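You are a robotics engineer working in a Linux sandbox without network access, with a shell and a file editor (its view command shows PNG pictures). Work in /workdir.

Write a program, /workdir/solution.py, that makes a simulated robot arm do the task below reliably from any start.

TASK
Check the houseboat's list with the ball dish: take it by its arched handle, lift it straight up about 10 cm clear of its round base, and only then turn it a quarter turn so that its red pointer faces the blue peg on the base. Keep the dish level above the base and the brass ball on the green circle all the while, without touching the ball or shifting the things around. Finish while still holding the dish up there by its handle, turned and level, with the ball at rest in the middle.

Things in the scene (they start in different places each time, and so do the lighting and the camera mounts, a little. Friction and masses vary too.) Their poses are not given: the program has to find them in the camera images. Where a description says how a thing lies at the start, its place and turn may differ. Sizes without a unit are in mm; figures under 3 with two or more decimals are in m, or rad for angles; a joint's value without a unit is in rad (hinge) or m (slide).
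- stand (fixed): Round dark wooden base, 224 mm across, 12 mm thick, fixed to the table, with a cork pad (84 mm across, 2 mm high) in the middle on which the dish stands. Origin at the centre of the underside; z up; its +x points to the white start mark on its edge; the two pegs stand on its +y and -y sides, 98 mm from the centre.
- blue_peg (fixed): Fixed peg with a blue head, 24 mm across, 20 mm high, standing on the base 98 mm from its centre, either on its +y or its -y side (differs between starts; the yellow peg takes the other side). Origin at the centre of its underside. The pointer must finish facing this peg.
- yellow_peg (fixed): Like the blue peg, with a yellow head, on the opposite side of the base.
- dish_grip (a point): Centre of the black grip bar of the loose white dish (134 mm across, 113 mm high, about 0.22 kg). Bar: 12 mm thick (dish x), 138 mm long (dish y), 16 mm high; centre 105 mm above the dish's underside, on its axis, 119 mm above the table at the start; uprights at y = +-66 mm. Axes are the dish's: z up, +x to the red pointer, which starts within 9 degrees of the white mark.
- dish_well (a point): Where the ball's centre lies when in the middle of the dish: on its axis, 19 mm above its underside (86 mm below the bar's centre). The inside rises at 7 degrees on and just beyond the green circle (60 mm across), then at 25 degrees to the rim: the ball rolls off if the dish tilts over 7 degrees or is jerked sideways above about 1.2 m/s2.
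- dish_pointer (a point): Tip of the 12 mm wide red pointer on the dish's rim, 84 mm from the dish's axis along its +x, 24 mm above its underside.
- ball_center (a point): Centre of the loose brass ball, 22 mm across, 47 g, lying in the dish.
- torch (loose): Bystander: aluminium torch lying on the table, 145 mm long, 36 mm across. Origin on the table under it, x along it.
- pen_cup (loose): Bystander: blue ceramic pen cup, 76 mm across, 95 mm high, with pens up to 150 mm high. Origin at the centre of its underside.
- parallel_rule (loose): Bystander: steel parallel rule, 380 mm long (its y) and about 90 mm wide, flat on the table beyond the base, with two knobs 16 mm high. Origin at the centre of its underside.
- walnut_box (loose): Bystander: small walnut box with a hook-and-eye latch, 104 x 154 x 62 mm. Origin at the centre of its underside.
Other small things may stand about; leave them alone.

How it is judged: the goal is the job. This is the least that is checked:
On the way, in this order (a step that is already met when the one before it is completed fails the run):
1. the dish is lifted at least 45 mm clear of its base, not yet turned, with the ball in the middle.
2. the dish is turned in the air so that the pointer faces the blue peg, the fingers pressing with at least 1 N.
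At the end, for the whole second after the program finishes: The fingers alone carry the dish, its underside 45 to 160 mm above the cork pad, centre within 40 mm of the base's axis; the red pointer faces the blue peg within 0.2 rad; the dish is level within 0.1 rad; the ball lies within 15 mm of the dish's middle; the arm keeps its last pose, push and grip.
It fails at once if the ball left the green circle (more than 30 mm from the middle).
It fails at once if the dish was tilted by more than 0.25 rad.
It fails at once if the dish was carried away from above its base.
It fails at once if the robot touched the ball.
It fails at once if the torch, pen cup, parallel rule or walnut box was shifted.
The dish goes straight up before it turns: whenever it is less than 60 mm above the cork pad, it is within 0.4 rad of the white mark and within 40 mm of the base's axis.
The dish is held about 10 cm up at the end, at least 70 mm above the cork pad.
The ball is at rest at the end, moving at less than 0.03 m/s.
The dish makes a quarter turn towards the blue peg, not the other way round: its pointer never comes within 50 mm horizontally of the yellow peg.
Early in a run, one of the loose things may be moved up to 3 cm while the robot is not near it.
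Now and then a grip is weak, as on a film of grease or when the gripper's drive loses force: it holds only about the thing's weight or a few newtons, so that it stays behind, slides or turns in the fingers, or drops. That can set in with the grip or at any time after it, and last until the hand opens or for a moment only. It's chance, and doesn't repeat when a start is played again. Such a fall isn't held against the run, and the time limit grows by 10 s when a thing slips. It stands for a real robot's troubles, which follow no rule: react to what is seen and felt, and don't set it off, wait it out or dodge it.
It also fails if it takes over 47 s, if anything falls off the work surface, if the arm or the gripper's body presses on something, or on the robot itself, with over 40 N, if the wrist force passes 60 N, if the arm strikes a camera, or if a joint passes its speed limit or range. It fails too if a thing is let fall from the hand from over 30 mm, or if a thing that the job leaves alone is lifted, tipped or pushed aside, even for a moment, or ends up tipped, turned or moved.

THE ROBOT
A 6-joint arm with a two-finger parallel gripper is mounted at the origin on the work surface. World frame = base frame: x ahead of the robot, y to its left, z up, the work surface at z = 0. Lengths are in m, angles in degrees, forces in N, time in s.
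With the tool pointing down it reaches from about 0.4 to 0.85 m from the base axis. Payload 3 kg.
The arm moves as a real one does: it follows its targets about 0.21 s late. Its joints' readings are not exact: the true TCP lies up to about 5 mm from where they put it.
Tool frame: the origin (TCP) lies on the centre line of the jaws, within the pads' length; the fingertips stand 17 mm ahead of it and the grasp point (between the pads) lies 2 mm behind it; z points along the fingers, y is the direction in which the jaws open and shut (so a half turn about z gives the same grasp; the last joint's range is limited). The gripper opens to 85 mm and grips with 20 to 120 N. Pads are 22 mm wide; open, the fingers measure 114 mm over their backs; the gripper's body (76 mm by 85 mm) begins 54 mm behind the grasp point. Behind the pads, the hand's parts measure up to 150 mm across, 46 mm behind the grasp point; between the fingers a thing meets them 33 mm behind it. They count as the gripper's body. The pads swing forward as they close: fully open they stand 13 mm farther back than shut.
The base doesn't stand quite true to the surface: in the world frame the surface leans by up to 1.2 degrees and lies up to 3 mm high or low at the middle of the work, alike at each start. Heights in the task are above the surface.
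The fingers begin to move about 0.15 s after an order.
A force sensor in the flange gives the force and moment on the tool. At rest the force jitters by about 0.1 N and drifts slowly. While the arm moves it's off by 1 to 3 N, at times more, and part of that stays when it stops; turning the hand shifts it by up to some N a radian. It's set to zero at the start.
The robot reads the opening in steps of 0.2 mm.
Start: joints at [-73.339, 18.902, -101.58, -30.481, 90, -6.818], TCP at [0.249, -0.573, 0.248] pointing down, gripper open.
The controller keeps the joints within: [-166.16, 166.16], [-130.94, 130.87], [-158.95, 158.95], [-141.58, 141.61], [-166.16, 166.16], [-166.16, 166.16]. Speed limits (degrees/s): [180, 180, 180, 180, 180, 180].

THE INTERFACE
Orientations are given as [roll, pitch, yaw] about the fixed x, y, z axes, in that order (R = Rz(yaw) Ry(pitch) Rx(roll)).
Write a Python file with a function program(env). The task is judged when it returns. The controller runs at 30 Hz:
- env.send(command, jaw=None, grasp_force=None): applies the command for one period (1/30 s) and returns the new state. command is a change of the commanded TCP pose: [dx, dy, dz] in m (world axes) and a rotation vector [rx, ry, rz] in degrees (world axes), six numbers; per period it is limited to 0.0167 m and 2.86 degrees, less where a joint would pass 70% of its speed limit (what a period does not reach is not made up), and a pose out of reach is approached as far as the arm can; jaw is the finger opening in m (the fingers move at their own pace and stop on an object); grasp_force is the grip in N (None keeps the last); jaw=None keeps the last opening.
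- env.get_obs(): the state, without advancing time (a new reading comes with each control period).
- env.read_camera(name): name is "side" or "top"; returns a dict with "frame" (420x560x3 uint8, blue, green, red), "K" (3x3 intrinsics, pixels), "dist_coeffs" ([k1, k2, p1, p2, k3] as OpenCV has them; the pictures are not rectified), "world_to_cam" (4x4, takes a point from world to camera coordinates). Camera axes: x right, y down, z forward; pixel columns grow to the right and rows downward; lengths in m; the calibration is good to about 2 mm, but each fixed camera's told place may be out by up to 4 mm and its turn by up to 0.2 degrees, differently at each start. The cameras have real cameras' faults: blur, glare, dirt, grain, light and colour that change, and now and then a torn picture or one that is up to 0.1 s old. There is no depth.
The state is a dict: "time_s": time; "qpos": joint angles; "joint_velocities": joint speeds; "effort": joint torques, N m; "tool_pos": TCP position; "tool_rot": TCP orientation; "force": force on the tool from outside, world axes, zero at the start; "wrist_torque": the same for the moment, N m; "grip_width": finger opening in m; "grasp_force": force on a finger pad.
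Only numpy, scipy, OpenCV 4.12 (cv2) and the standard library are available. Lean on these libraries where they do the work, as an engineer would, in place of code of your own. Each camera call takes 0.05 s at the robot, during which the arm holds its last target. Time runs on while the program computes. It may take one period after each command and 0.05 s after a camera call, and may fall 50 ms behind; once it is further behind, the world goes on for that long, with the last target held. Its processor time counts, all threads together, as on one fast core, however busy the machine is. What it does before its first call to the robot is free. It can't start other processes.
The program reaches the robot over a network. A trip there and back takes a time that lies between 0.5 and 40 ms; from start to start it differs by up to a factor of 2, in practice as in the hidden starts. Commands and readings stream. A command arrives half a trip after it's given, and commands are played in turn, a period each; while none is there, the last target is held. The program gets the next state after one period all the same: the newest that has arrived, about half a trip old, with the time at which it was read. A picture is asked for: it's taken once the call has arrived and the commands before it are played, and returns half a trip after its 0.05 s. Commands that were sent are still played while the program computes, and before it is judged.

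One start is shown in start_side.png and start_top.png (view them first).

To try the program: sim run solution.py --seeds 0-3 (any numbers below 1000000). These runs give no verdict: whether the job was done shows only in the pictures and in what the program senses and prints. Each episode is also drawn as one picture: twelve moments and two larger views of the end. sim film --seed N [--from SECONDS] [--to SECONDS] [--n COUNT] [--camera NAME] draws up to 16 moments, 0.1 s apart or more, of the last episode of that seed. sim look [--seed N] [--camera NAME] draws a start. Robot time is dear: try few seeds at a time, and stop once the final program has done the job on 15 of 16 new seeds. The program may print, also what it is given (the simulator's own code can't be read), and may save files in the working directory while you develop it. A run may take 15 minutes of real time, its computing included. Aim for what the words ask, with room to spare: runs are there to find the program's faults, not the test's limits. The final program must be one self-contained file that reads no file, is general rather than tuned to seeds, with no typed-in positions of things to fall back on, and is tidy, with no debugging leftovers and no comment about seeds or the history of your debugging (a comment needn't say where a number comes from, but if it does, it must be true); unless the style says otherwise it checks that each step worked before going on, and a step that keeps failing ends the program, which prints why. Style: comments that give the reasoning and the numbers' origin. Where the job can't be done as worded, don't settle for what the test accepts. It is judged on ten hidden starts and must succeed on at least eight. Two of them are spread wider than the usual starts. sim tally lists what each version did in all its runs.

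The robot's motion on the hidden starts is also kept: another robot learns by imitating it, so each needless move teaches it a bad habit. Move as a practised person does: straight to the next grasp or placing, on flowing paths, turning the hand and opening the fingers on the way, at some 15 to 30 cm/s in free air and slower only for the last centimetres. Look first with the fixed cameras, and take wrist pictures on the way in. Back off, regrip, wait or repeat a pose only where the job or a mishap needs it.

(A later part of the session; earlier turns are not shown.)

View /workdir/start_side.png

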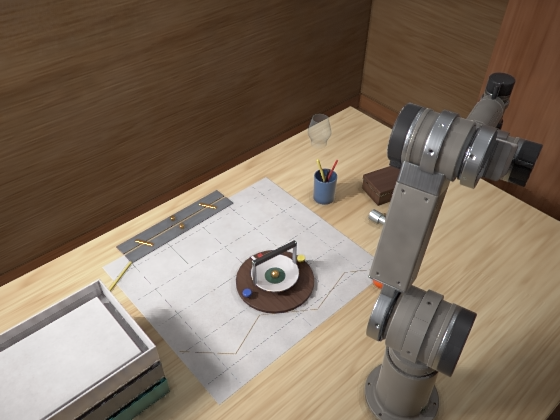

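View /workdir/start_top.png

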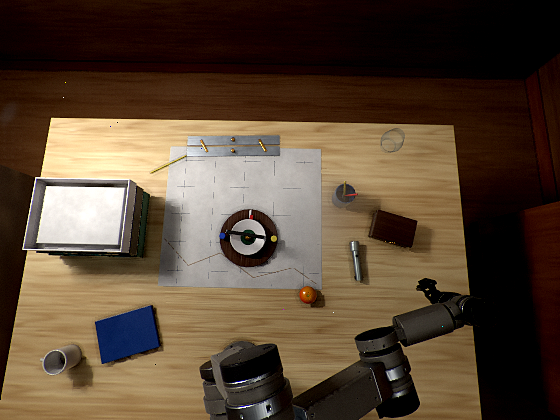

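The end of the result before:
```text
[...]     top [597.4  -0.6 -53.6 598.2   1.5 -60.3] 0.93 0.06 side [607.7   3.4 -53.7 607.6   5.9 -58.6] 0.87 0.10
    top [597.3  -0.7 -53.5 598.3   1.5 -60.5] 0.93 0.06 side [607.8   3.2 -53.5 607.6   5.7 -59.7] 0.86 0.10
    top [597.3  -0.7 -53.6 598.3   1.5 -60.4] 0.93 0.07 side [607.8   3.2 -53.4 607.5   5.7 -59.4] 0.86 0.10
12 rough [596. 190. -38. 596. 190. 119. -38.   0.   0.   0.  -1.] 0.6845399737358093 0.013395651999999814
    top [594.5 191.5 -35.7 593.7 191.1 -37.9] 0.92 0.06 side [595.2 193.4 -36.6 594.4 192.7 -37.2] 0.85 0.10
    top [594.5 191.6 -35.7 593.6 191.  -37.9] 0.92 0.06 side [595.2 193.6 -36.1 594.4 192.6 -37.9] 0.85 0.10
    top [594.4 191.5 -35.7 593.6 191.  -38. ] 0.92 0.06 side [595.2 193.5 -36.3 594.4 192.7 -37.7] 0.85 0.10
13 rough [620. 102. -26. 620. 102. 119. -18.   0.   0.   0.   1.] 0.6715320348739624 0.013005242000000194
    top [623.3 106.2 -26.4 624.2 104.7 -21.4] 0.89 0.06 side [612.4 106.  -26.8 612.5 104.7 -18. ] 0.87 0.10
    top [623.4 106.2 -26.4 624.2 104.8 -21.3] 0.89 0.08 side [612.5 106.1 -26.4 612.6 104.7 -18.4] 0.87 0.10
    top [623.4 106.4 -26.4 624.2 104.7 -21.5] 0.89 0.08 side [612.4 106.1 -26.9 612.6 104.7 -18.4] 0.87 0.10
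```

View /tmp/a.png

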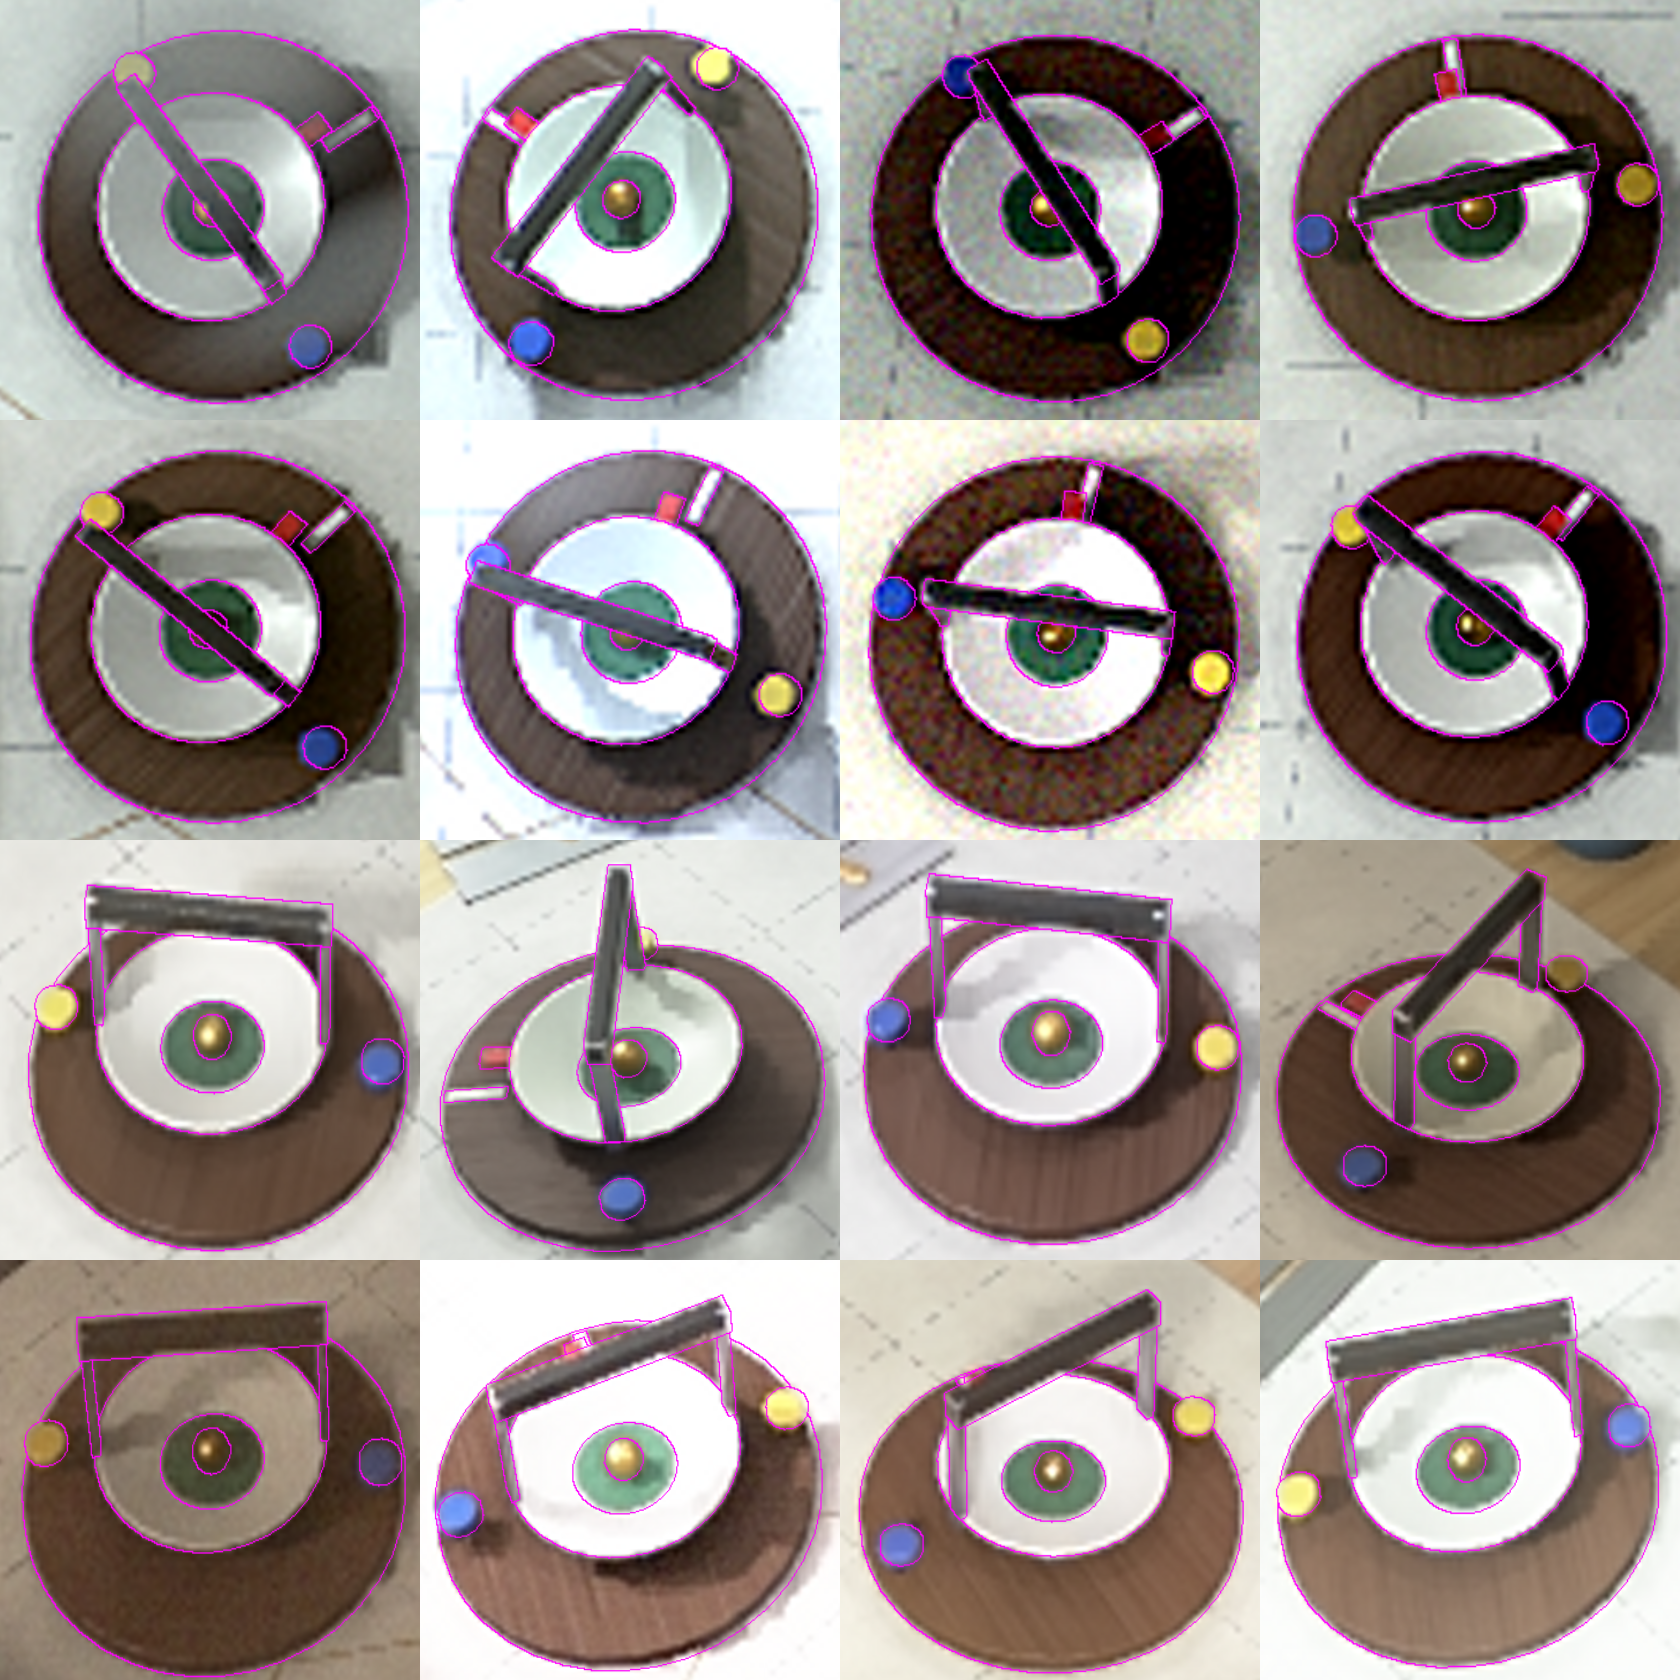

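```bash
cd /workdir; cat > logwrap.py <<'E'

_program = program
def program(env):
    import pickle, time
    log={'s':[],'c':[],'pics':[]}
    class W:
        def send(s,c,jaw=None,grasp_force=None):
            o=env.send(c,jaw=jaw,grasp_force=grasp_force);log['s'].append(o);log['c'].append((np.array(c),jaw,grasp_force));return o
        def get_obs(s): return env.get_obs()
        def read_camera(s,n):
            r=env.read_camera(n);log['pics'].append((n,env.get_obs(),r));return r
    try: _program(W())
    finally:
        name='logs/%d.pkl'%int(log['pics'][0][2]['frame'].sum());print('LOG',name)
        pickle.dump(log,open(name,'wb'))
E
cat > m1.py <<'E'
def locate(pictures):
    s=rough_scene(pictures);fits=[Fit(p,s) for p in pictures]
    A=np.diag([0,0,1/0.0025**2]);b=A@[0,0,RESTING_BAR_Z]
    for f in fits:
        finish(f.refine([0,1,2,3,4,6]))
        r=f.scene[BAR]-f.picture.origin;r/=np.linalg.norm(r);M=(np.eye(3)-np.outer(r,r))/0.003**2
        A=A+M;b=b+M@f.scene[BAR]
    return np.linalg.solve(A,b),fits
def mj(u):
    u=np.clip(u,0,1);return u**3*(10-15*u+6*u*u)
def program(env):
    bar,fits=locate([Picture(env.read_camera(n)) for n in ('top','side')])
    th=np.mean([f.scene[DISH_YAW] for f in fits]);side=fits[0].scene[BLUE_SIDE];goal=fits[0].scene[BASE_YAW]+side*np.pi/2
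    o=env.get_obs();p=np.array(o['tool_pos']);y=np.radians(o['tool_rot'][2]);print(bar,th,side,o['time_s'])
    st={'p':p.copy(),'y':y}
    def go(q,yy,jaw=None,f=None):
        o=env.send([*(q-st['p']),0,0,np.degrees(yy-st['y'])],jaw=jaw,grasp_force=f);st['p']=q.copy();st['y']=yy;return o
    yg=th-side*np.pi/2;g=bar-[0,0,0.002]
    for i in range(1,136):
        t=i/30;h=mj(t/3.7);q=p+(g-p)*[h,h,mj((t-2.6)/1.9)];go(q,y+(yg-y)*h,0.085-0.045*h,20)
        if i==80: env.read_camera('side')
    for i in range(15):go(g,yg)
    for i in range(50):go(g,yg,max(0.04-i*0.02/30,0.008))
    for i in range(15):go(g,yg,0.0,60)
    env.read_camera('side')
    for i in range(1,46):go(g+[0,0,0.1*mj(i/45)],yg)
    for i in range(10):go(g+[0,0,0.1],yg)
    env.read_camera('side')
    for i in range(1,61):go(g+[0,0,0.1],yg+wrap(goal-th)*mj(i/60))
    for i in range(8):
        for k in range(3):go(st['p'],st['y'])
        env.read_camera('side')
E
mkdir -p logs; cat vision.py m1.py logwrap.py > dev.py; sim run dev.py --seeds 0-1; python3 -c "import matplotlib"
```

```text
seed 0: ran (14.11 s, 0.17 s of it while the program computed)
  peaks (forces smoothed over 0.04 s; joint_speed as a share of its limit): {'wrist_N': 5.28, 'joint_speed': 0.47}
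  printed:
    [ 0.50365956 -0.03147935  0.11750257] -0.8765658271753756 -1.0 0.3
    LOG logs/61094261.pkl
seed 1: ran (14.02 s, 0.08 s of it while the program computed)
  peaks (forces smoothed over 0.04 s; joint_speed as a share of its limit): {'wrist_N': 3.6, 'joint_speed': 0.47}
  printed:
    [0.60713478 0.16029424 0.11883597] 0.8373342729248467 1.0 0.2083
    LOG logs/77156754.pkl
seed 0 drawn, picture: /workdir/pics/film_16_0.png
seed 1 drawn, picture: /workdir/pics/film_16_1.png
2 run
Traceback (most recent call last):
  File "<string>", line 1, in <module>
    import matplotlib
ModuleNotFoundError: No module named 'matplotlib'
```

View /workdir/pics/film_16_0.png

```bash
cd /workdir; cat > show.py <<'E'
import pickle,sys,numpy as np
L=pickle.load(open(sys.argv[1],'rb'));a,b,k=float(sys.argv[2]),float(sys.argv[3]),int(sys.argv[4])
c=np.cumsum([x[0] for x in L['c']],0);p0=L['pics'][0][1]['tool_pos']
print('t | cmd-pos mm | z yaw | jawcmd w gf | F(x,y tool, z) | T(tool)')
for i,(s,cm) in enumerate(zip(L['s'],L['c'])):
    if a<=s['time_s']<=b and i%k==0:
        y=np.radians(s['tool_rot'][2]);R=np.array([[np.cos(y),np.sin(y),0],[np.sin(y),-np.cos(y),0],[0,0,1]])
        print('%.2f|%6.1f %6.1f %6.1f|%6.1f %6.1f|%5.1f %5.1f %5.1f|%5.2f %5.2f %5.2f|%6.3f %6.3f %6.3f'%(s['time_s'],*(p0+c[i,:3]-s['tool_pos'])*1e3,s['tool_pos'][2]*1e3,s['tool_rot'][2],(cm[1] if cm[1] is not None else np.nan)*1e3,s['grip_width']*1e3,s['grasp_force'],*R@s['force'],*R@s['wrist_torque']))
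E
python3 show.py logs/61094261.pkl 4 7.6 2;python3 show.py logs/61094261.pkl 7.6 15 4;  python3 show.py logs/77156754.pkl 4.4 10 2
```

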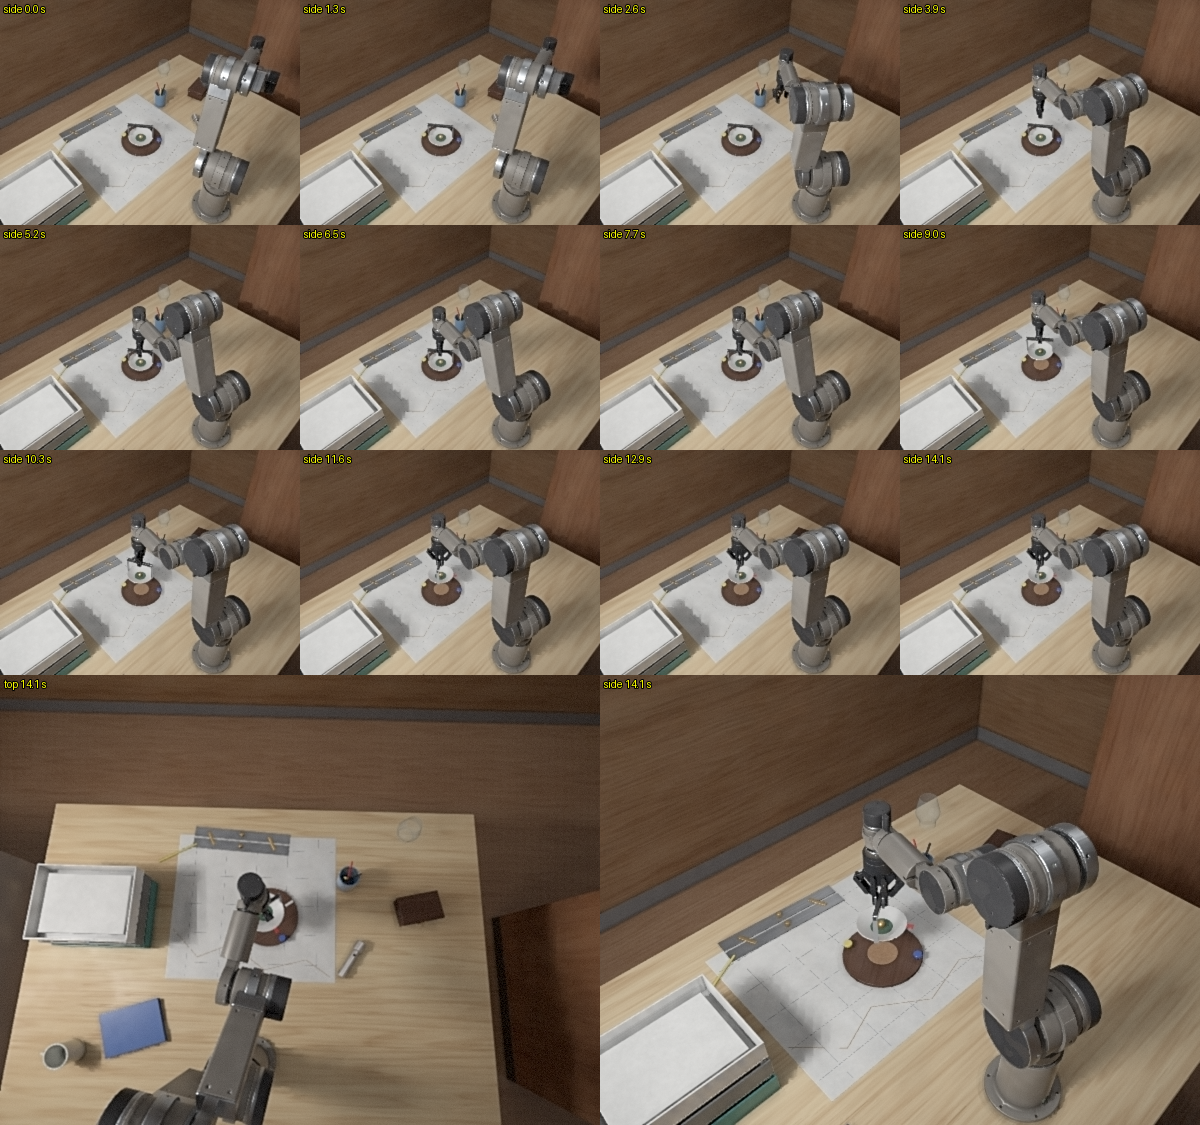

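```text
t | cmd-pos mm | z yaw | jawcmd w gf | F(x,y tool, z) | T(tool)
4.00|  -2.0    3.8  -31.5| 202.3   39.2| 40.0  40.1   0.0|-14.78 -0.65 -0.01| 0.007 -0.481  0.140
4.07|  -2.7    2.5  -31.6| 193.9   39.5| 40.0  40.1   0.0|-14.72  0.79  1.51|-0.008 -0.497  0.140
4.13|  -3.2    1.6  -31.1| 185.4   39.6| 40.0  40.1   0.0|-15.68  2.31  0.18|-0.018 -0.480  0.133
4.20|  -3.5    1.2  -30.2| 177.0   39.7| 40.0  40.1   0.0|-14.49  1.33  0.98| 0.001 -0.495  0.129
4.27|  -3.6    0.9  -28.8| 168.7   39.8| 40.0  40.1   0.0|-14.86  1.22  0.27|-0.016 -0.489  0.139
4.33|  -3.7    0.7  -26.9| 160.7   39.8| 40.0  40.1   0.0|-15.10  0.15  0.04|-0.008 -0.498  0.139
4.40|  -3.8    0.7  -24.7| 153.2   39.8| 40.0  40.1   0.0|-15.05 -0.26  0.14|-0.023 -0.493  0.140
4.47|  -3.8    0.6  -22.1| 146.4   39.8| 40.0  40.1   0.0|-14.22  0.05 -0.55|-0.020 -0.490  0.137
4.53|  -3.8    0.6  -19.4| 140.2   39.8| 40.0  40.1   0.0|-13.97  0.17 -0.52|-0.017 -0.490  0.132
4.60|  -3.7    0.6  -16.5| 134.9   39.8| 40.0  40.1   0.0|-14.05  0.48  0.02|-0.019 -0.495  0.136
4.67|  -3.3    0.5  -13.3| 130.1   39.8| 40.0  40.1   0.0|-15.07  1.16 -0.64|-0.007 -0.491  0.132
4.73|  -2.5    0.3   -9.8| 125.7   39.8| 40.0  40.1   0.0|-14.58  1.18  0.32|-0.016 -0.494  0.129
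4.80|  -1.8    0.2   -6.8| 122.3   39.8| 40.0  40.1   0.0|-14.78  0.49 -0.50|-0.006 -0.491  0.147
4.87|  -1.3    0.1   -4.5| 120.0   39.8| 40.0  40.1   0.0|-14.90  0.90  0.16|-0.020 -0.497  0.140
4.93|  -1.0    0.0   -2.9| 118.4   39.8|  nan  40.1   0.0|-13.91  0.27 -0.00|-0.018 -0.484  0.134
5.00|  -0.8   -0.1   -2.0| 117.5   39.8|  nan  40.1   0.0|-14.74  0.53  0.08|-0.015 -0.496  0.139
5.07|  -0.6   -0.1   -1.4| 116.9   39.8|  nan  40.1   0.0|-14.78  0.82 -0.12|-0.020 -0.485  0.140
5.13|  -0.5   -0.1   -1.1| 116.6   39.8|  nan  40.1   0.0|-15.11  0.53  0.05|-0.015 -0.489  0.137
5.20|  -0.4   -0.1   -0.9| 116.4   39.8|  nan  40.1   0.0|-15.09  0.54 -0.03|-0.025 -0.505  0.135
5.27|  -0.3   -0.1   -0.8| 116.3   39.8|  nan  40.1   0.0|-14.79  0.98  0.46|-0.022 -0.505  0.138
5.33|  -0.3   -0.2   -0.7| 116.2   39.8|  nan  40.1   0.0|-14.90  0.67  0.40|-0.021 -0.498  0.132
5.40|  -0.2   -0.2   -0.7| 116.1   39.8| 40.0  40.1   0.0|-14.74  0.31  0.02|-0.028 -0.492  0.129
5.47|  -0.2   -0.1   -0.6| 116.1   39.8| 38.7  40.1   0.0|-14.72  0.54  0.35|-0.022 -0.492  0.140
5.53|  -0.2   -0.2   -0.6| 116.1   39.8| 37.3  40.1   0.0|-14.84  0.79 -0.02|-0.015 -0.493  0.137
5.60|  -0.2   -0.2   -0.6| 116.1   39.8| 36.0  39.1   0.0|-15.20  0.84  0.07|-0.022 -0.502  0.140
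5.67|  -0.1   -0.2   -0.6| 116.1   39.8| 34.7  37.7   0.0|-14.79  0.69  0.57|-0.026 -0.497  0.138
5.73|  -0.1   -0.2   -0.6| 116.1   39.8| 33.3  36.4   0.0|-14.73  0.81  0.73|-0.018 -0.490  0.136
5.80|  -0.1   -0.2   -0.6| 116.0   39.8| 32.0  35.1   0.0|-14.78  0.55  0.06|-0.027 -0.502  0.137
5.87|  -0.1   -0.2   -0.6| 116.0   39.8| 30.7  33.7   0.0|-14.73  0.65  0.47|-0.024 -0.495  0.132
5.93|  -0.2   -0.2   -0.6| 116.1   39.8| 29.3  32.4   0.0|-14.46  0.51  0.07|-0.029 -0.498  0.137
6.00|  -0.1   -0.2   -0.6| 116.0   39.8| 28.0  31.1   0.0|-14.43  0.95  0.45|-0.023 -0.487  0.142
6.07|  -0.1   -0.2   -0.6| 116.1   39.8| 26.7  29.7   0.0|-14.66  0.72  0.55|-0.018 -0.496  0.138
6.13|  -0.1   -0.2   -0.6| 116.0   39.8| 25.3  28.4   0.0|-14.85  0.65  0.25|-0.022 -0.502  0.133
6.20|  -0.1   -0.2   -0.6| 116.0   39.8| 24.0  27.1   0.0|-14.60  0.66  0.33|-0.032 -0.495  0.138
6.27|  -0.1   -0.2   -0.6| 116.1   39.8| 22.7  25.7   0.0|-14.88  0.99  0.16|-0.022 -0.491  0.136
6.33|  -0.1   -0.2   -0.6| 116.0   39.8| 21.3  24.4   0.0|-14.64  0.87  0.07|-0.022 -0.497  0.139
6.40|  -0.1   -0.2   -0.6| 116.0   39.8| 20.0  23.0   0.0|-14.86  0.76  0.11|-0.022 -0.485  0.135
6.47|  -0.1   -0.2   -0.6| 116.1   39.8| 18.7  21.7   0.6|-14.77  1.82  1.50|-0.250 -0.464  0.133
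6.53|  -0.1   -0.2   -0.6| 116.1   39.8| 17.3  20.4   0.5|-14.62  1.71  1.08|-0.207 -0.444  0.130
6.60|  -0.1   -0.2   -0.6| 116.0   39.8| 16.0  19.0   0.5|-14.61  1.71  0.92|-0.198 -0.450  0.139
6.67|  -0.2   -0.2   -0.6| 116.1   39.8| 14.7  17.7   0.5|-14.69  1.73  0.71|-0.183 -0.469  0.134
6.73|  -0.1   -0.2   -0.6| 116.0   39.8| 13.3  16.4   0.3|-14.76  1.57  0.80|-0.155 -0.506  0.135
6.80|  -0.1   -0.2   -0.6| 116.0   39.8| 12.0  15.0   0.3|-14.99  1.08  0.59|-0.125 -0.526  0.145
6.87|  -0.1   -0.2   -0.6| 116.0   39.8| 10.7  13.7   0.3|-15.07  1.00  0.11|-0.123 -0.526  0.136
6.93|  -0.1   -0.2   -0.6| 116.1   39.8|  9.3  12.4   0.3|-14.91  1.17  0.59|-0.136 -0.526  0.136
7.00|  -0.2   -0.1   -0.6| 116.1   39.8|  8.0  11.7  19.7|-14.33  0.46  1.97|-0.242 -0.499  0.143
7.07|  -0.2   -0.1   -0.7| 116.1   39.8|  0.0  11.0  59.1|-15.91 -0.75  9.70|-0.043 -0.695  0.133
7.13|  -0.3   -0.1   -0.7| 116.2   39.8|  0.0  11.0  58.4|-15.59  0.48  2.10|-0.239 -0.648  0.135
7.20|  -0.3   -0.1   -0.7| 116.2   39.8|  0.0  11.0  58.4|-15.22  0.48  2.09|-0.255 -0.644  0.138
7.27|  -0.3   -0.1   -0.7| 116.2   39.8|  0.0  11.0  58.4|-15.67  0.33  2.14|-0.265 -0.640  0.134
7.33|  -0.3   -0.1   -0.7| 116.2   39.8|  0.0  11.0  58.4|-15.38  0.41  2.05|-0.254 -0.645  0.129
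7.40|  -0.3   -0.1   -0.7| 116.2   39.8|  0.0  11.0  58.4|-15.42  0.78  2.32|-0.255 -0.641  0.121
7.47|  -0.3   -0.1   -0.7| 116.2   39.8|  0.0  11.0  58.4|-15.52  0.88  2.29|-0.255 -0.641  0.135
7.53|  -0.3   -0.1   -0.7| 116.2   39.8|  0.0  11.0  58.4|-15.34  0.60  2.17|-0.263 -0.638  0.128
t | cmd-pos mm | z yaw | jawcmd w gf | F(x,y tool, z) | T(tool)
7.67|  -0.3   -0.1   -0.6| 116.2   39.8|  nan  11.0  58.4|-15.23  0.64  1.82|-0.264 -0.644  0.121
7.80|  -0.3   -0.1    1.2| 116.2   39.8|  nan  11.0  58.4|-15.00  0.68  2.18|-0.270 -0.632  0.125
7.93|  -0.3   -0.1    6.9| 116.2   39.8|  nan  11.0  58.4|-15.05  0.78  2.08|-0.262 -0.641  0.120
8.07|   1.6   -0.5   15.5| 117.8   39.8|  nan  11.0  58.4|-14.40  0.14 -3.31|-0.029 -0.503  0.135
8.20|   3.1   -0.8   22.2| 125.1   39.8|  nan  11.0  58.4|-15.04 -0.28 -3.55| 0.006 -0.518  0.143
8.33|   2.2   -0.6   25.8| 137.6   39.8|  nan  11.0  58.4|-15.41  1.92 -2.84|-0.068 -0.492  0.139
8.47|   2.0   -0.6   27.9| 152.0   39.8|  nan  11.0  58.4|-15.23  0.46 -3.47|-0.060 -0.472  0.137
8.60|   1.9   -0.5   26.8| 167.7   39.8|  nan  11.0  58.4|-14.84  1.43 -3.78|-0.065 -0.493  0.141
8.73|   1.8   -0.5   22.9| 182.8   39.8|  nan  11.0  58.4|-13.56  1.10 -2.65|-0.048 -0.482  0.134
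8.87|   1.8   -0.5   16.9| 195.6   39.8|  nan  11.0  58.4|-14.96  0.18 -3.80|-0.040 -0.492  0.144
9.00|   1.5   -0.4    9.9| 205.3   39.8|  nan  11.0  58.4|-15.28  0.78 -2.50|-0.035 -0.500  0.141
9.13|   0.7   -0.3    3.7| 211.8   39.8|  nan  11.0  58.4|-14.62  0.60 -2.75|-0.032 -0.492  0.146
9.27|   0.3   -0.2    1.0| 214.5   39.8|  nan  11.0  58.4|-14.35  0.70 -2.71|-0.016 -0.500  0.146
9.40|   0.1   -0.2    0.1| 215.4   39.8|  nan  11.0  58.4|-14.52  0.69 -3.22|-0.022 -0.500  0.143
9.59|  -0.0   -0.1   -0.4| 215.8   39.8|  nan  11.0  58.4|-14.60  0.69 -3.38|-0.030 -0.499  0.138
9.72|  -0.1   -0.1   -0.5| 215.9   39.8|  nan  11.0  58.4|-14.92  0.58 -3.66|-0.048 -0.506  0.140
9.86|  -0.1   -0.1   -0.5| 216.0   39.0|  nan  11.0  58.4|-15.08  0.37 -3.29|-0.031 -0.504  0.139
9.99|  -0.1   -0.1   -0.5| 216.0   36.8|  nan  11.0  58.4|-14.62  0.11 -3.70|-0.044 -0.502  0.139
10.12|  -0.1   -0.1   -0.5| 216.0   32.7|  nan  11.0  58.4|-13.02  0.92 -3.94|-0.057 -0.453  0.130
10.26|  -0.1   -0.1   -0.5| 216.0   26.3|  nan  11.0  58.4|-14.09  1.40 -3.88|-0.093 -0.457  0.115
10.39|  -0.1   -0.1   -0.5| 216.0   17.8|  nan  11.0  58.4|-11.86  2.26 -4.21|-0.101 -0.408  0.113
10.53|  -0.1   -0.1   -0.5| 216.0    7.6|  nan  11.0  58.4|-10.79  3.93 -2.83|-0.137 -0.376  0.095
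10.66|  -0.1   -0.1   -0.5| 216.0   -3.4|  nan  11.0  58.4|-7.74  4.98 -2.79|-0.146 -0.294  0.070
10.79|  -0.1   -0.1   -0.5| 216.0  -14.6|  nan  11.0  58.4|-8.28  5.77 -3.01|-0.147 -0.232  0.058
10.93|  -0.1   -0.1   -0.5| 216.0  -25.5|  nan  11.0  58.4|-4.91  4.56 -4.03|-0.146 -0.190  0.041
11.06|  -0.1   -0.1   -0.5| 216.0  -35.1|  nan  11.0  58.4|-3.58  2.92 -3.07|-0.116 -0.131  0.033
11.19|  -0.1   -0.1   -0.5| 216.0  -42.9|  nan  11.0  58.4|-3.91  2.82 -3.80|-0.088 -0.101  0.027
11.32|  -0.1   -0.1   -0.5| 216.0  -48.5|  nan  11.0  58.4|-2.49  3.16 -3.63|-0.083 -0.068  0.012
11.46|  -0.1   -0.1   -0.5| 216.0  -51.9|  nan  11.0  58.4|-1.04  1.57 -3.72|-0.056 -0.047  0.016
11.59|  -0.1   -0.1   -0.5| 216.0  -53.5|  nan  11.0  58.4|-1.86  1.49 -2.95|-0.048 -0.049  0.007
11.86|  -0.1    0.5   -0.5| 216.0  -54.3|  nan  11.0  58.4|-1.53  1.15 -3.01|-0.042 -0.038  0.015
12.06|  -0.1    0.5   -0.6| 216.0  -54.3|  nan  11.0  58.4|-1.20  1.01 -3.34|-0.034 -0.028  0.013
12.25|  -0.1    0.5   -0.5| 216.0  -54.3|  nan  11.0  58.4|-1.24  1.11 -3.38|-0.043 -0.034  0.013
12.52|  -0.1    0.5   -0.5| 216.0  -54.3|  nan  11.0  58.4|-1.13  1.12 -3.73|-0.039 -0.038  0.013
12.72|  -0.1    0.5   -0.5| 216.0  -54.3|  nan  11.0  58.4|-1.50  1.22 -3.70|-0.051 -0.039  0.019
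t | cmd-pos mm | z yaw | jawcmd w gf | F(x,y tool, z) | T(tool)
4.44|  -2.2   -0.3  -19.0| 141.2  -42.0| 40.0  40.1   0.0| 0.22 -2.52  0.78| 0.006  0.008  0.048
4.51|  -1.6   -0.2  -15.2| 135.0  -42.0| 40.0  40.1   0.0|-0.23 -3.07  0.29| 0.020 -0.004  0.040
4.58|  -1.2   -0.2  -11.7| 129.8  -42.0| 40.0  40.1   0.0| 0.66 -3.52  0.92| 0.018  0.011  0.043
4.64|  -0.8   -0.1   -8.6| 125.8  -42.0| 40.0  40.1   0.0| 0.56 -3.02  0.62| 0.017  0.014  0.040
4.71|  -0.6   -0.1   -5.9| 122.8  -42.0| 40.0  40.1   0.0| 0.82 -2.63 -0.19| 0.025  0.004  0.054
4.78|  -0.4   -0.1   -3.8| 120.7  -42.0| 40.0  40.1   0.0|-0.14 -3.11  0.81| 0.019  0.009  0.046
4.84|  -0.3   -0.0   -2.5| 119.3  -42.0|  nan  40.1   0.0| 0.16 -3.13  0.53| 0.017  0.015  0.042
4.91|  -0.3   -0.0   -1.7| 118.5  -42.0|  nan  40.1   0.0|-0.08 -2.73  0.49| 0.018  0.014  0.048
4.97|  -0.2   -0.0   -1.2| 118.1  -42.0|  nan  40.1   0.0| 0.25 -2.51  0.64| 0.021  0.014  0.049
5.04|  -0.2   -0.0   -1.0| 117.8  -42.0|  nan  40.1   0.0|-0.12 -2.78  0.88| 0.017  0.007  0.050
5.11|  -0.1   -0.0   -0.8| 117.7  -42.0|  nan  40.1   0.0| 0.31 -2.83  0.77| 0.023  0.014  0.044
5.17|  -0.1   -0.0   -0.7| 117.6  -42.0|  nan  40.1   0.0|-0.03 -2.85  0.72| 0.023  0.016  0.040
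5.24|  -0.1   -0.0   -0.7| 117.5  -42.0|  nan  40.1   0.0|-0.36 -2.80  0.73| 0.013  0.016  0.047
5.31|  -0.1   -0.0   -0.6| 117.5  -42.0| 40.0  40.1   0.0|-0.20 -2.98  0.84| 0.023  0.017  0.048
5.38|  -0.1   -0.0   -0.6| 117.5  -42.0| 38.7  40.1   0.0|-0.01 -2.85  0.47| 0.016  0.019  0.047
5.44|  -0.1    0.0   -0.6| 117.5  -42.0| 37.3  40.1   0.0| 0.13 -3.08  1.12| 0.018  0.014  0.056
5.51|  -0.1   -0.0   -0.6| 117.4  -42.0| 36.0  39.1   0.0| 0.06 -3.00  0.81| 0.019  0.014  0.042
5.58|  -0.1   -0.0   -0.6| 117.4  -42.0| 34.7  37.7   0.0|-0.05 -2.76  0.79| 0.025  0.019  0.056
5.64|  -0.1    0.0   -0.6| 117.4  -42.0| 33.3  36.4   0.0| 0.00 -3.12  0.55| 0.013  0.020  0.040
5.71|  -0.1   -0.0   -0.6| 117.4  -42.0| 32.0  35.1   0.0|-0.05 -3.00  0.73| 0.014  0.018  0.047
5.78|  -0.1   -0.0   -0.6| 117.4  -42.0| 30.7  33.7   0.0|-0.48 -2.96  0.89| 0.025  0.021  0.053
5.84|  -0.1   -0.0   -0.6| 117.4  -42.0| 29.3  32.4   0.0| 0.35 -3.01  0.87| 0.014  0.017  0.049
5.91|  -0.1   -0.0   -0.6| 117.4  -42.0| 28.0  31.1   0.0|-0.17 -3.00  0.70| 0.013  0.017  0.044
5.97|  -0.1   -0.0   -0.6| 117.4  -42.0| 26.7  29.7   0.0|-0.32 -2.91  0.88| 0.017  0.013  0.052
6.04|  -0.1   -0.0   -0.6| 117.4  -42.0| 25.3  28.4   0.0| 0.03 -2.94  0.84| 0.024  0.017  0.051
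6.11|  -0.1   -0.0   -0.6| 117.4  -42.0| 24.0  27.1   0.0|-0.28 -2.89  0.96| 0.025  0.005  0.046
6.17|  -0.1    0.0   -0.6| 117.4  -42.0| 22.7  25.7   0.0|-0.31 -2.83  0.79| 0.026  0.015  0.054
6.24|  -0.1   -0.0   -0.6| 117.4  -42.0| 21.3  24.4   0.0|-0.01 -2.84  0.85| 0.028  0.013  0.043
6.31|  -0.1   -0.0   -0.6| 117.4  -42.0| 20.0  23.0   0.0| 0.08 -2.98  1.13| 0.024  0.017  0.043
6.38|  -0.1   -0.0   -0.6| 117.4  -42.0| 18.7  21.7   0.0|-0.48 -2.97  0.96| 0.018  0.017  0.052
6.44|  -0.1   -0.0   -0.6| 117.4  -42.0| 17.3  20.4   0.0|-0.18 -3.01  0.71| 0.019  0.019  0.050
6.51|  -0.1   -0.0   -0.6| 117.4  -42.0| 16.0  19.0   0.4|-0.28 -4.28  2.12| 0.199 -0.042  0.037
6.58|  -0.1   -0.0   -0.6| 117.4  -42.0| 14.7  17.7   0.3|-0.77 -3.14  1.26| 0.086 -0.059  0.057
6.64|  -0.1   -0.0   -0.6| 117.5  -42.0| 13.3  16.4   0.6|-0.59 -4.50  2.51| 0.284 -0.043  0.060
6.71|  -0.1   -0.0   -0.6| 117.4  -42.0| 12.0  15.0   0.7|-0.80 -4.60  2.58| 0.309 -0.043  0.049
6.78|  -0.1   -0.0   -0.6| 117.5  -42.0| 10.7  13.7   0.7|-0.59 -4.90  2.64| 0.328 -0.044  0.060
6.84|  -0.1   -0.0   -0.6| 117.5  -42.0|  9.3  12.4   0.7|-0.86 -4.66  2.35| 0.329 -0.053  0.051
6.91|  -0.0    0.0   -0.5| 117.4  -42.0|  8.0  11.5  21.2|-0.37 -1.46 -2.37|-0.348 -0.062  0.035
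6.97|  -0.1    0.0   -0.6| 117.4  -42.0|  0.0  10.9  58.6| 0.09 -3.29 -2.21| 0.135  0.071  0.061
7.04|  -0.1    0.0   -0.5| 117.4  -42.0|  0.0  10.9  58.7| 0.04 -3.31 -2.24| 0.021  0.020  0.047
7.11|  -0.1    0.0   -0.6| 117.4  -42.0|  0.0  10.9  58.7|-0.11 -3.48 -2.01| 0.023 -0.003  0.056
7.17|  -0.0    0.0   -0.5| 117.4  -42.0|  0.0  10.9  58.7| 0.11 -3.22 -2.20| 0.004  0.000  0.049
7.24|  -0.1    0.1   -0.5| 117.4  -42.0|  0.0  10.9  58.7| 0.15 -3.24 -2.39| 0.023  0.009  0.044
7.31|  -0.1    0.1   -0.6| 117.4  -42.0|  0.0  10.9  58.7|-0.01 -3.29 -1.75| 0.001  0.001  0.044
7.38|  -0.0    0.0   -0.5| 117.4  -42.0|  0.0  10.9  58.7|-0.12 -3.21 -2.25| 0.026  0.005  0.046
7.44|  -0.1    0.0   -0.6| 117.4  -42.0|  0.0  10.9  58.7|-0.02 -2.72 -1.98| 0.003  0.001  0.049
7.57|  -0.1    0.0   -0.5| 117.4  -42.0|  nan  10.9  58.7|-0.21 -2.87 -2.16| 0.014 -0.006  0.042
7.63|  -0.0    0.0    0.1| 117.4  -42.0|  nan  10.9  58.7|-0.11 -3.28 -2.16| 0.013  0.008  0.047
7.70|  -0.1    0.0    1.4| 117.4  -42.0|  nan  10.9  58.7| 0.32 -3.03 -2.16| 0.020 -0.003  0.048
7.77|  -0.1    0.0    3.7| 117.4  -42.0|  nan  10.9  58.7|-0.01 -3.07 -2.12| 0.024  0.001  0.040
7.83|  -0.1    0.1    7.1| 117.4  -42.0|  nan  10.9  58.7| 0.14 -2.95 -2.23| 0.013 -0.001  0.042
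7.90|   0.0    0.1   11.7| 117.4  -42.0|  nan  10.9  58.7| 0.44 -3.61 -2.35| 0.110  0.075  0.055
7.97|   1.1    0.2   16.4| 118.2  -42.0|  nan  10.9  58.7| 0.73 -3.38 -3.09| 0.002 -0.001  0.050
8.03|   2.1    0.4   20.1| 121.1  -42.0|  nan  10.9  58.7|-0.56 -3.05 -3.28| 0.028 -0.006  0.049
8.10|   3.1    0.5   23.4| 125.2  -42.0|  nan  10.9  58.6|-0.88 -2.08 -3.89|-0.063 -0.070  0.046
8.17|   2.6    0.4   25.0| 131.5  -42.0|  nan  10.9  58.7| 0.43 -2.77 -3.82| 0.023 -0.015  0.044
8.23|   1.7    0.3   25.7| 139.1  -42.0|  nan  10.9  58.7|-0.88 -3.20 -4.11| 0.026 -0.005  0.050
8.30|   1.1    0.2   26.1| 147.0  -42.0|  nan  10.9  58.7|-0.93 -3.05 -2.46| 0.034 -0.000  0.042
8.37|   0.9    0.2   26.4| 154.8  -42.0|  nan  10.9  58.7|-0.62 -2.41 -2.45| 0.021 -0.008  0.040
8.43|   0.8    0.2   26.2| 162.6  -42.0|  nan  10.9  58.7|-0.10 -3.34 -3.58| 0.023 -0.024  0.040
8.50|   0.8    0.2   25.3| 170.6  -42.0|  nan  10.9  58.7| 0.16 -3.12 -3.54| 0.018 -0.002  0.043
8.57|   0.8    0.1   23.6| 178.4  -42.0|  nan  10.9  58.7|-0.21 -2.79 -3.72| 0.024 -0.011  0.055
8.63|   0.7    0.2   21.3| 185.8  -42.0|  nan  10.9  58.7|-0.61 -2.94 -2.90| 0.021 -0.011  0.052
8.70|   0.7    0.1   18.4| 192.7  -42.0|  nan  10.9  58.7|-0.06 -2.72 -3.74| 0.018 -0.020  0.043
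8.77|   0.6    0.1   15.0| 198.9  -42.0|  nan  10.9  58.7| 0.39 -3.31 -3.07| 0.028 -0.023  0.056
8.83|   0.4    0.1   11.3| 204.4  -42.0|  nan  10.9  58.7| 0.25 -2.55 -2.68| 0.020 -0.014  0.045
8.90|   0.2    0.1    7.8| 208.8  -42.0|  nan  10.9  58.7|-0.14 -2.29 -3.32| 0.012 -0.010  0.042
8.97|   0.1    0.1    4.8| 212.0  -42.0|  nan  10.9  58.7|-0.04 -2.53 -3.27| 0.023 -0.019  0.046
9.03|   0.1    0.1    2.6| 214.2  -42.0|  nan  10.9  58.7| 0.53 -2.70 -3.43| 0.025 -0.008  0.047
9.10|   0.1    0.1    1.3| 215.6  -42.0|  nan  10.9  58.7| 0.13 -2.57 -3.22| 0.010 -0.006  0.040
9.17|   0.1    0.1    0.5| 216.3  -42.0|  nan  10.9  58.7| 0.19 -2.30 -3.06| 0.015 -0.004  0.040
9.23|   0.1    0.1    0.1| 216.7  -42.0|  nan  10.9  58.7|-0.00 -3.03 -2.84| 0.008 -0.009  0.041
9.30|   0.0    0.1   -0.1| 217.0  -42.0|  nan  10.9  58.7|-0.11 -3.10 -2.97| 0.015 -0.011  0.046
9.43|  -0.0    0.1   -0.4| 217.2  -42.0|  nan  10.9  58.7|-0.08 -3.06 -3.24| 0.012 -0.015  0.047
9.50|  -0.0    0.1   -0.4| 217.3  -42.0|  nan  10.9  58.7|-0.16 -3.03 -3.29| 0.025 -0.009  0.047
9.57|  -0.0    0.0   -0.5| 217.3  -42.0|  nan  10.9  58.7| 0.14 -2.77 -3.07| 0.019 -0.010  0.041
9.63|  -0.0    0.0   -0.5| 217.4  -42.0|  nan  10.9  58.7|-0.03 -3.24 -3.42| 0.015 -0.017  0.044
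9.70|  -0.0    0.1   -0.5| 217.4  -42.0|  nan  10.9  58.7|-0.18 -2.87 -3.00| 0.014 -0.015  0.043
9.77|  -0.1    0.1   -0.5| 217.4  -41.4|  nan  10.9  58.7|-0.11 -2.79 -2.59| 0.019 -0.011  0.040
9.83|  -0.0    0.0   -0.5| 217.4  -40.5|  nan  10.9  58.7| 0.12 -2.85 -3.11| 0.020 -0.012  0.037
9.90|  -0.1    0.1   -0.5| 217.4  -39.2|  nan  10.9  58.7|-0.25 -2.78 -3.48| 0.022 -0.022  0.044
9.97|  -0.1    0.1   -0.6| 217.4  -37.4|  nan  10.9  58.7|-0.09 -2.97 -4.18| 0.020 -0.017  0.046
```

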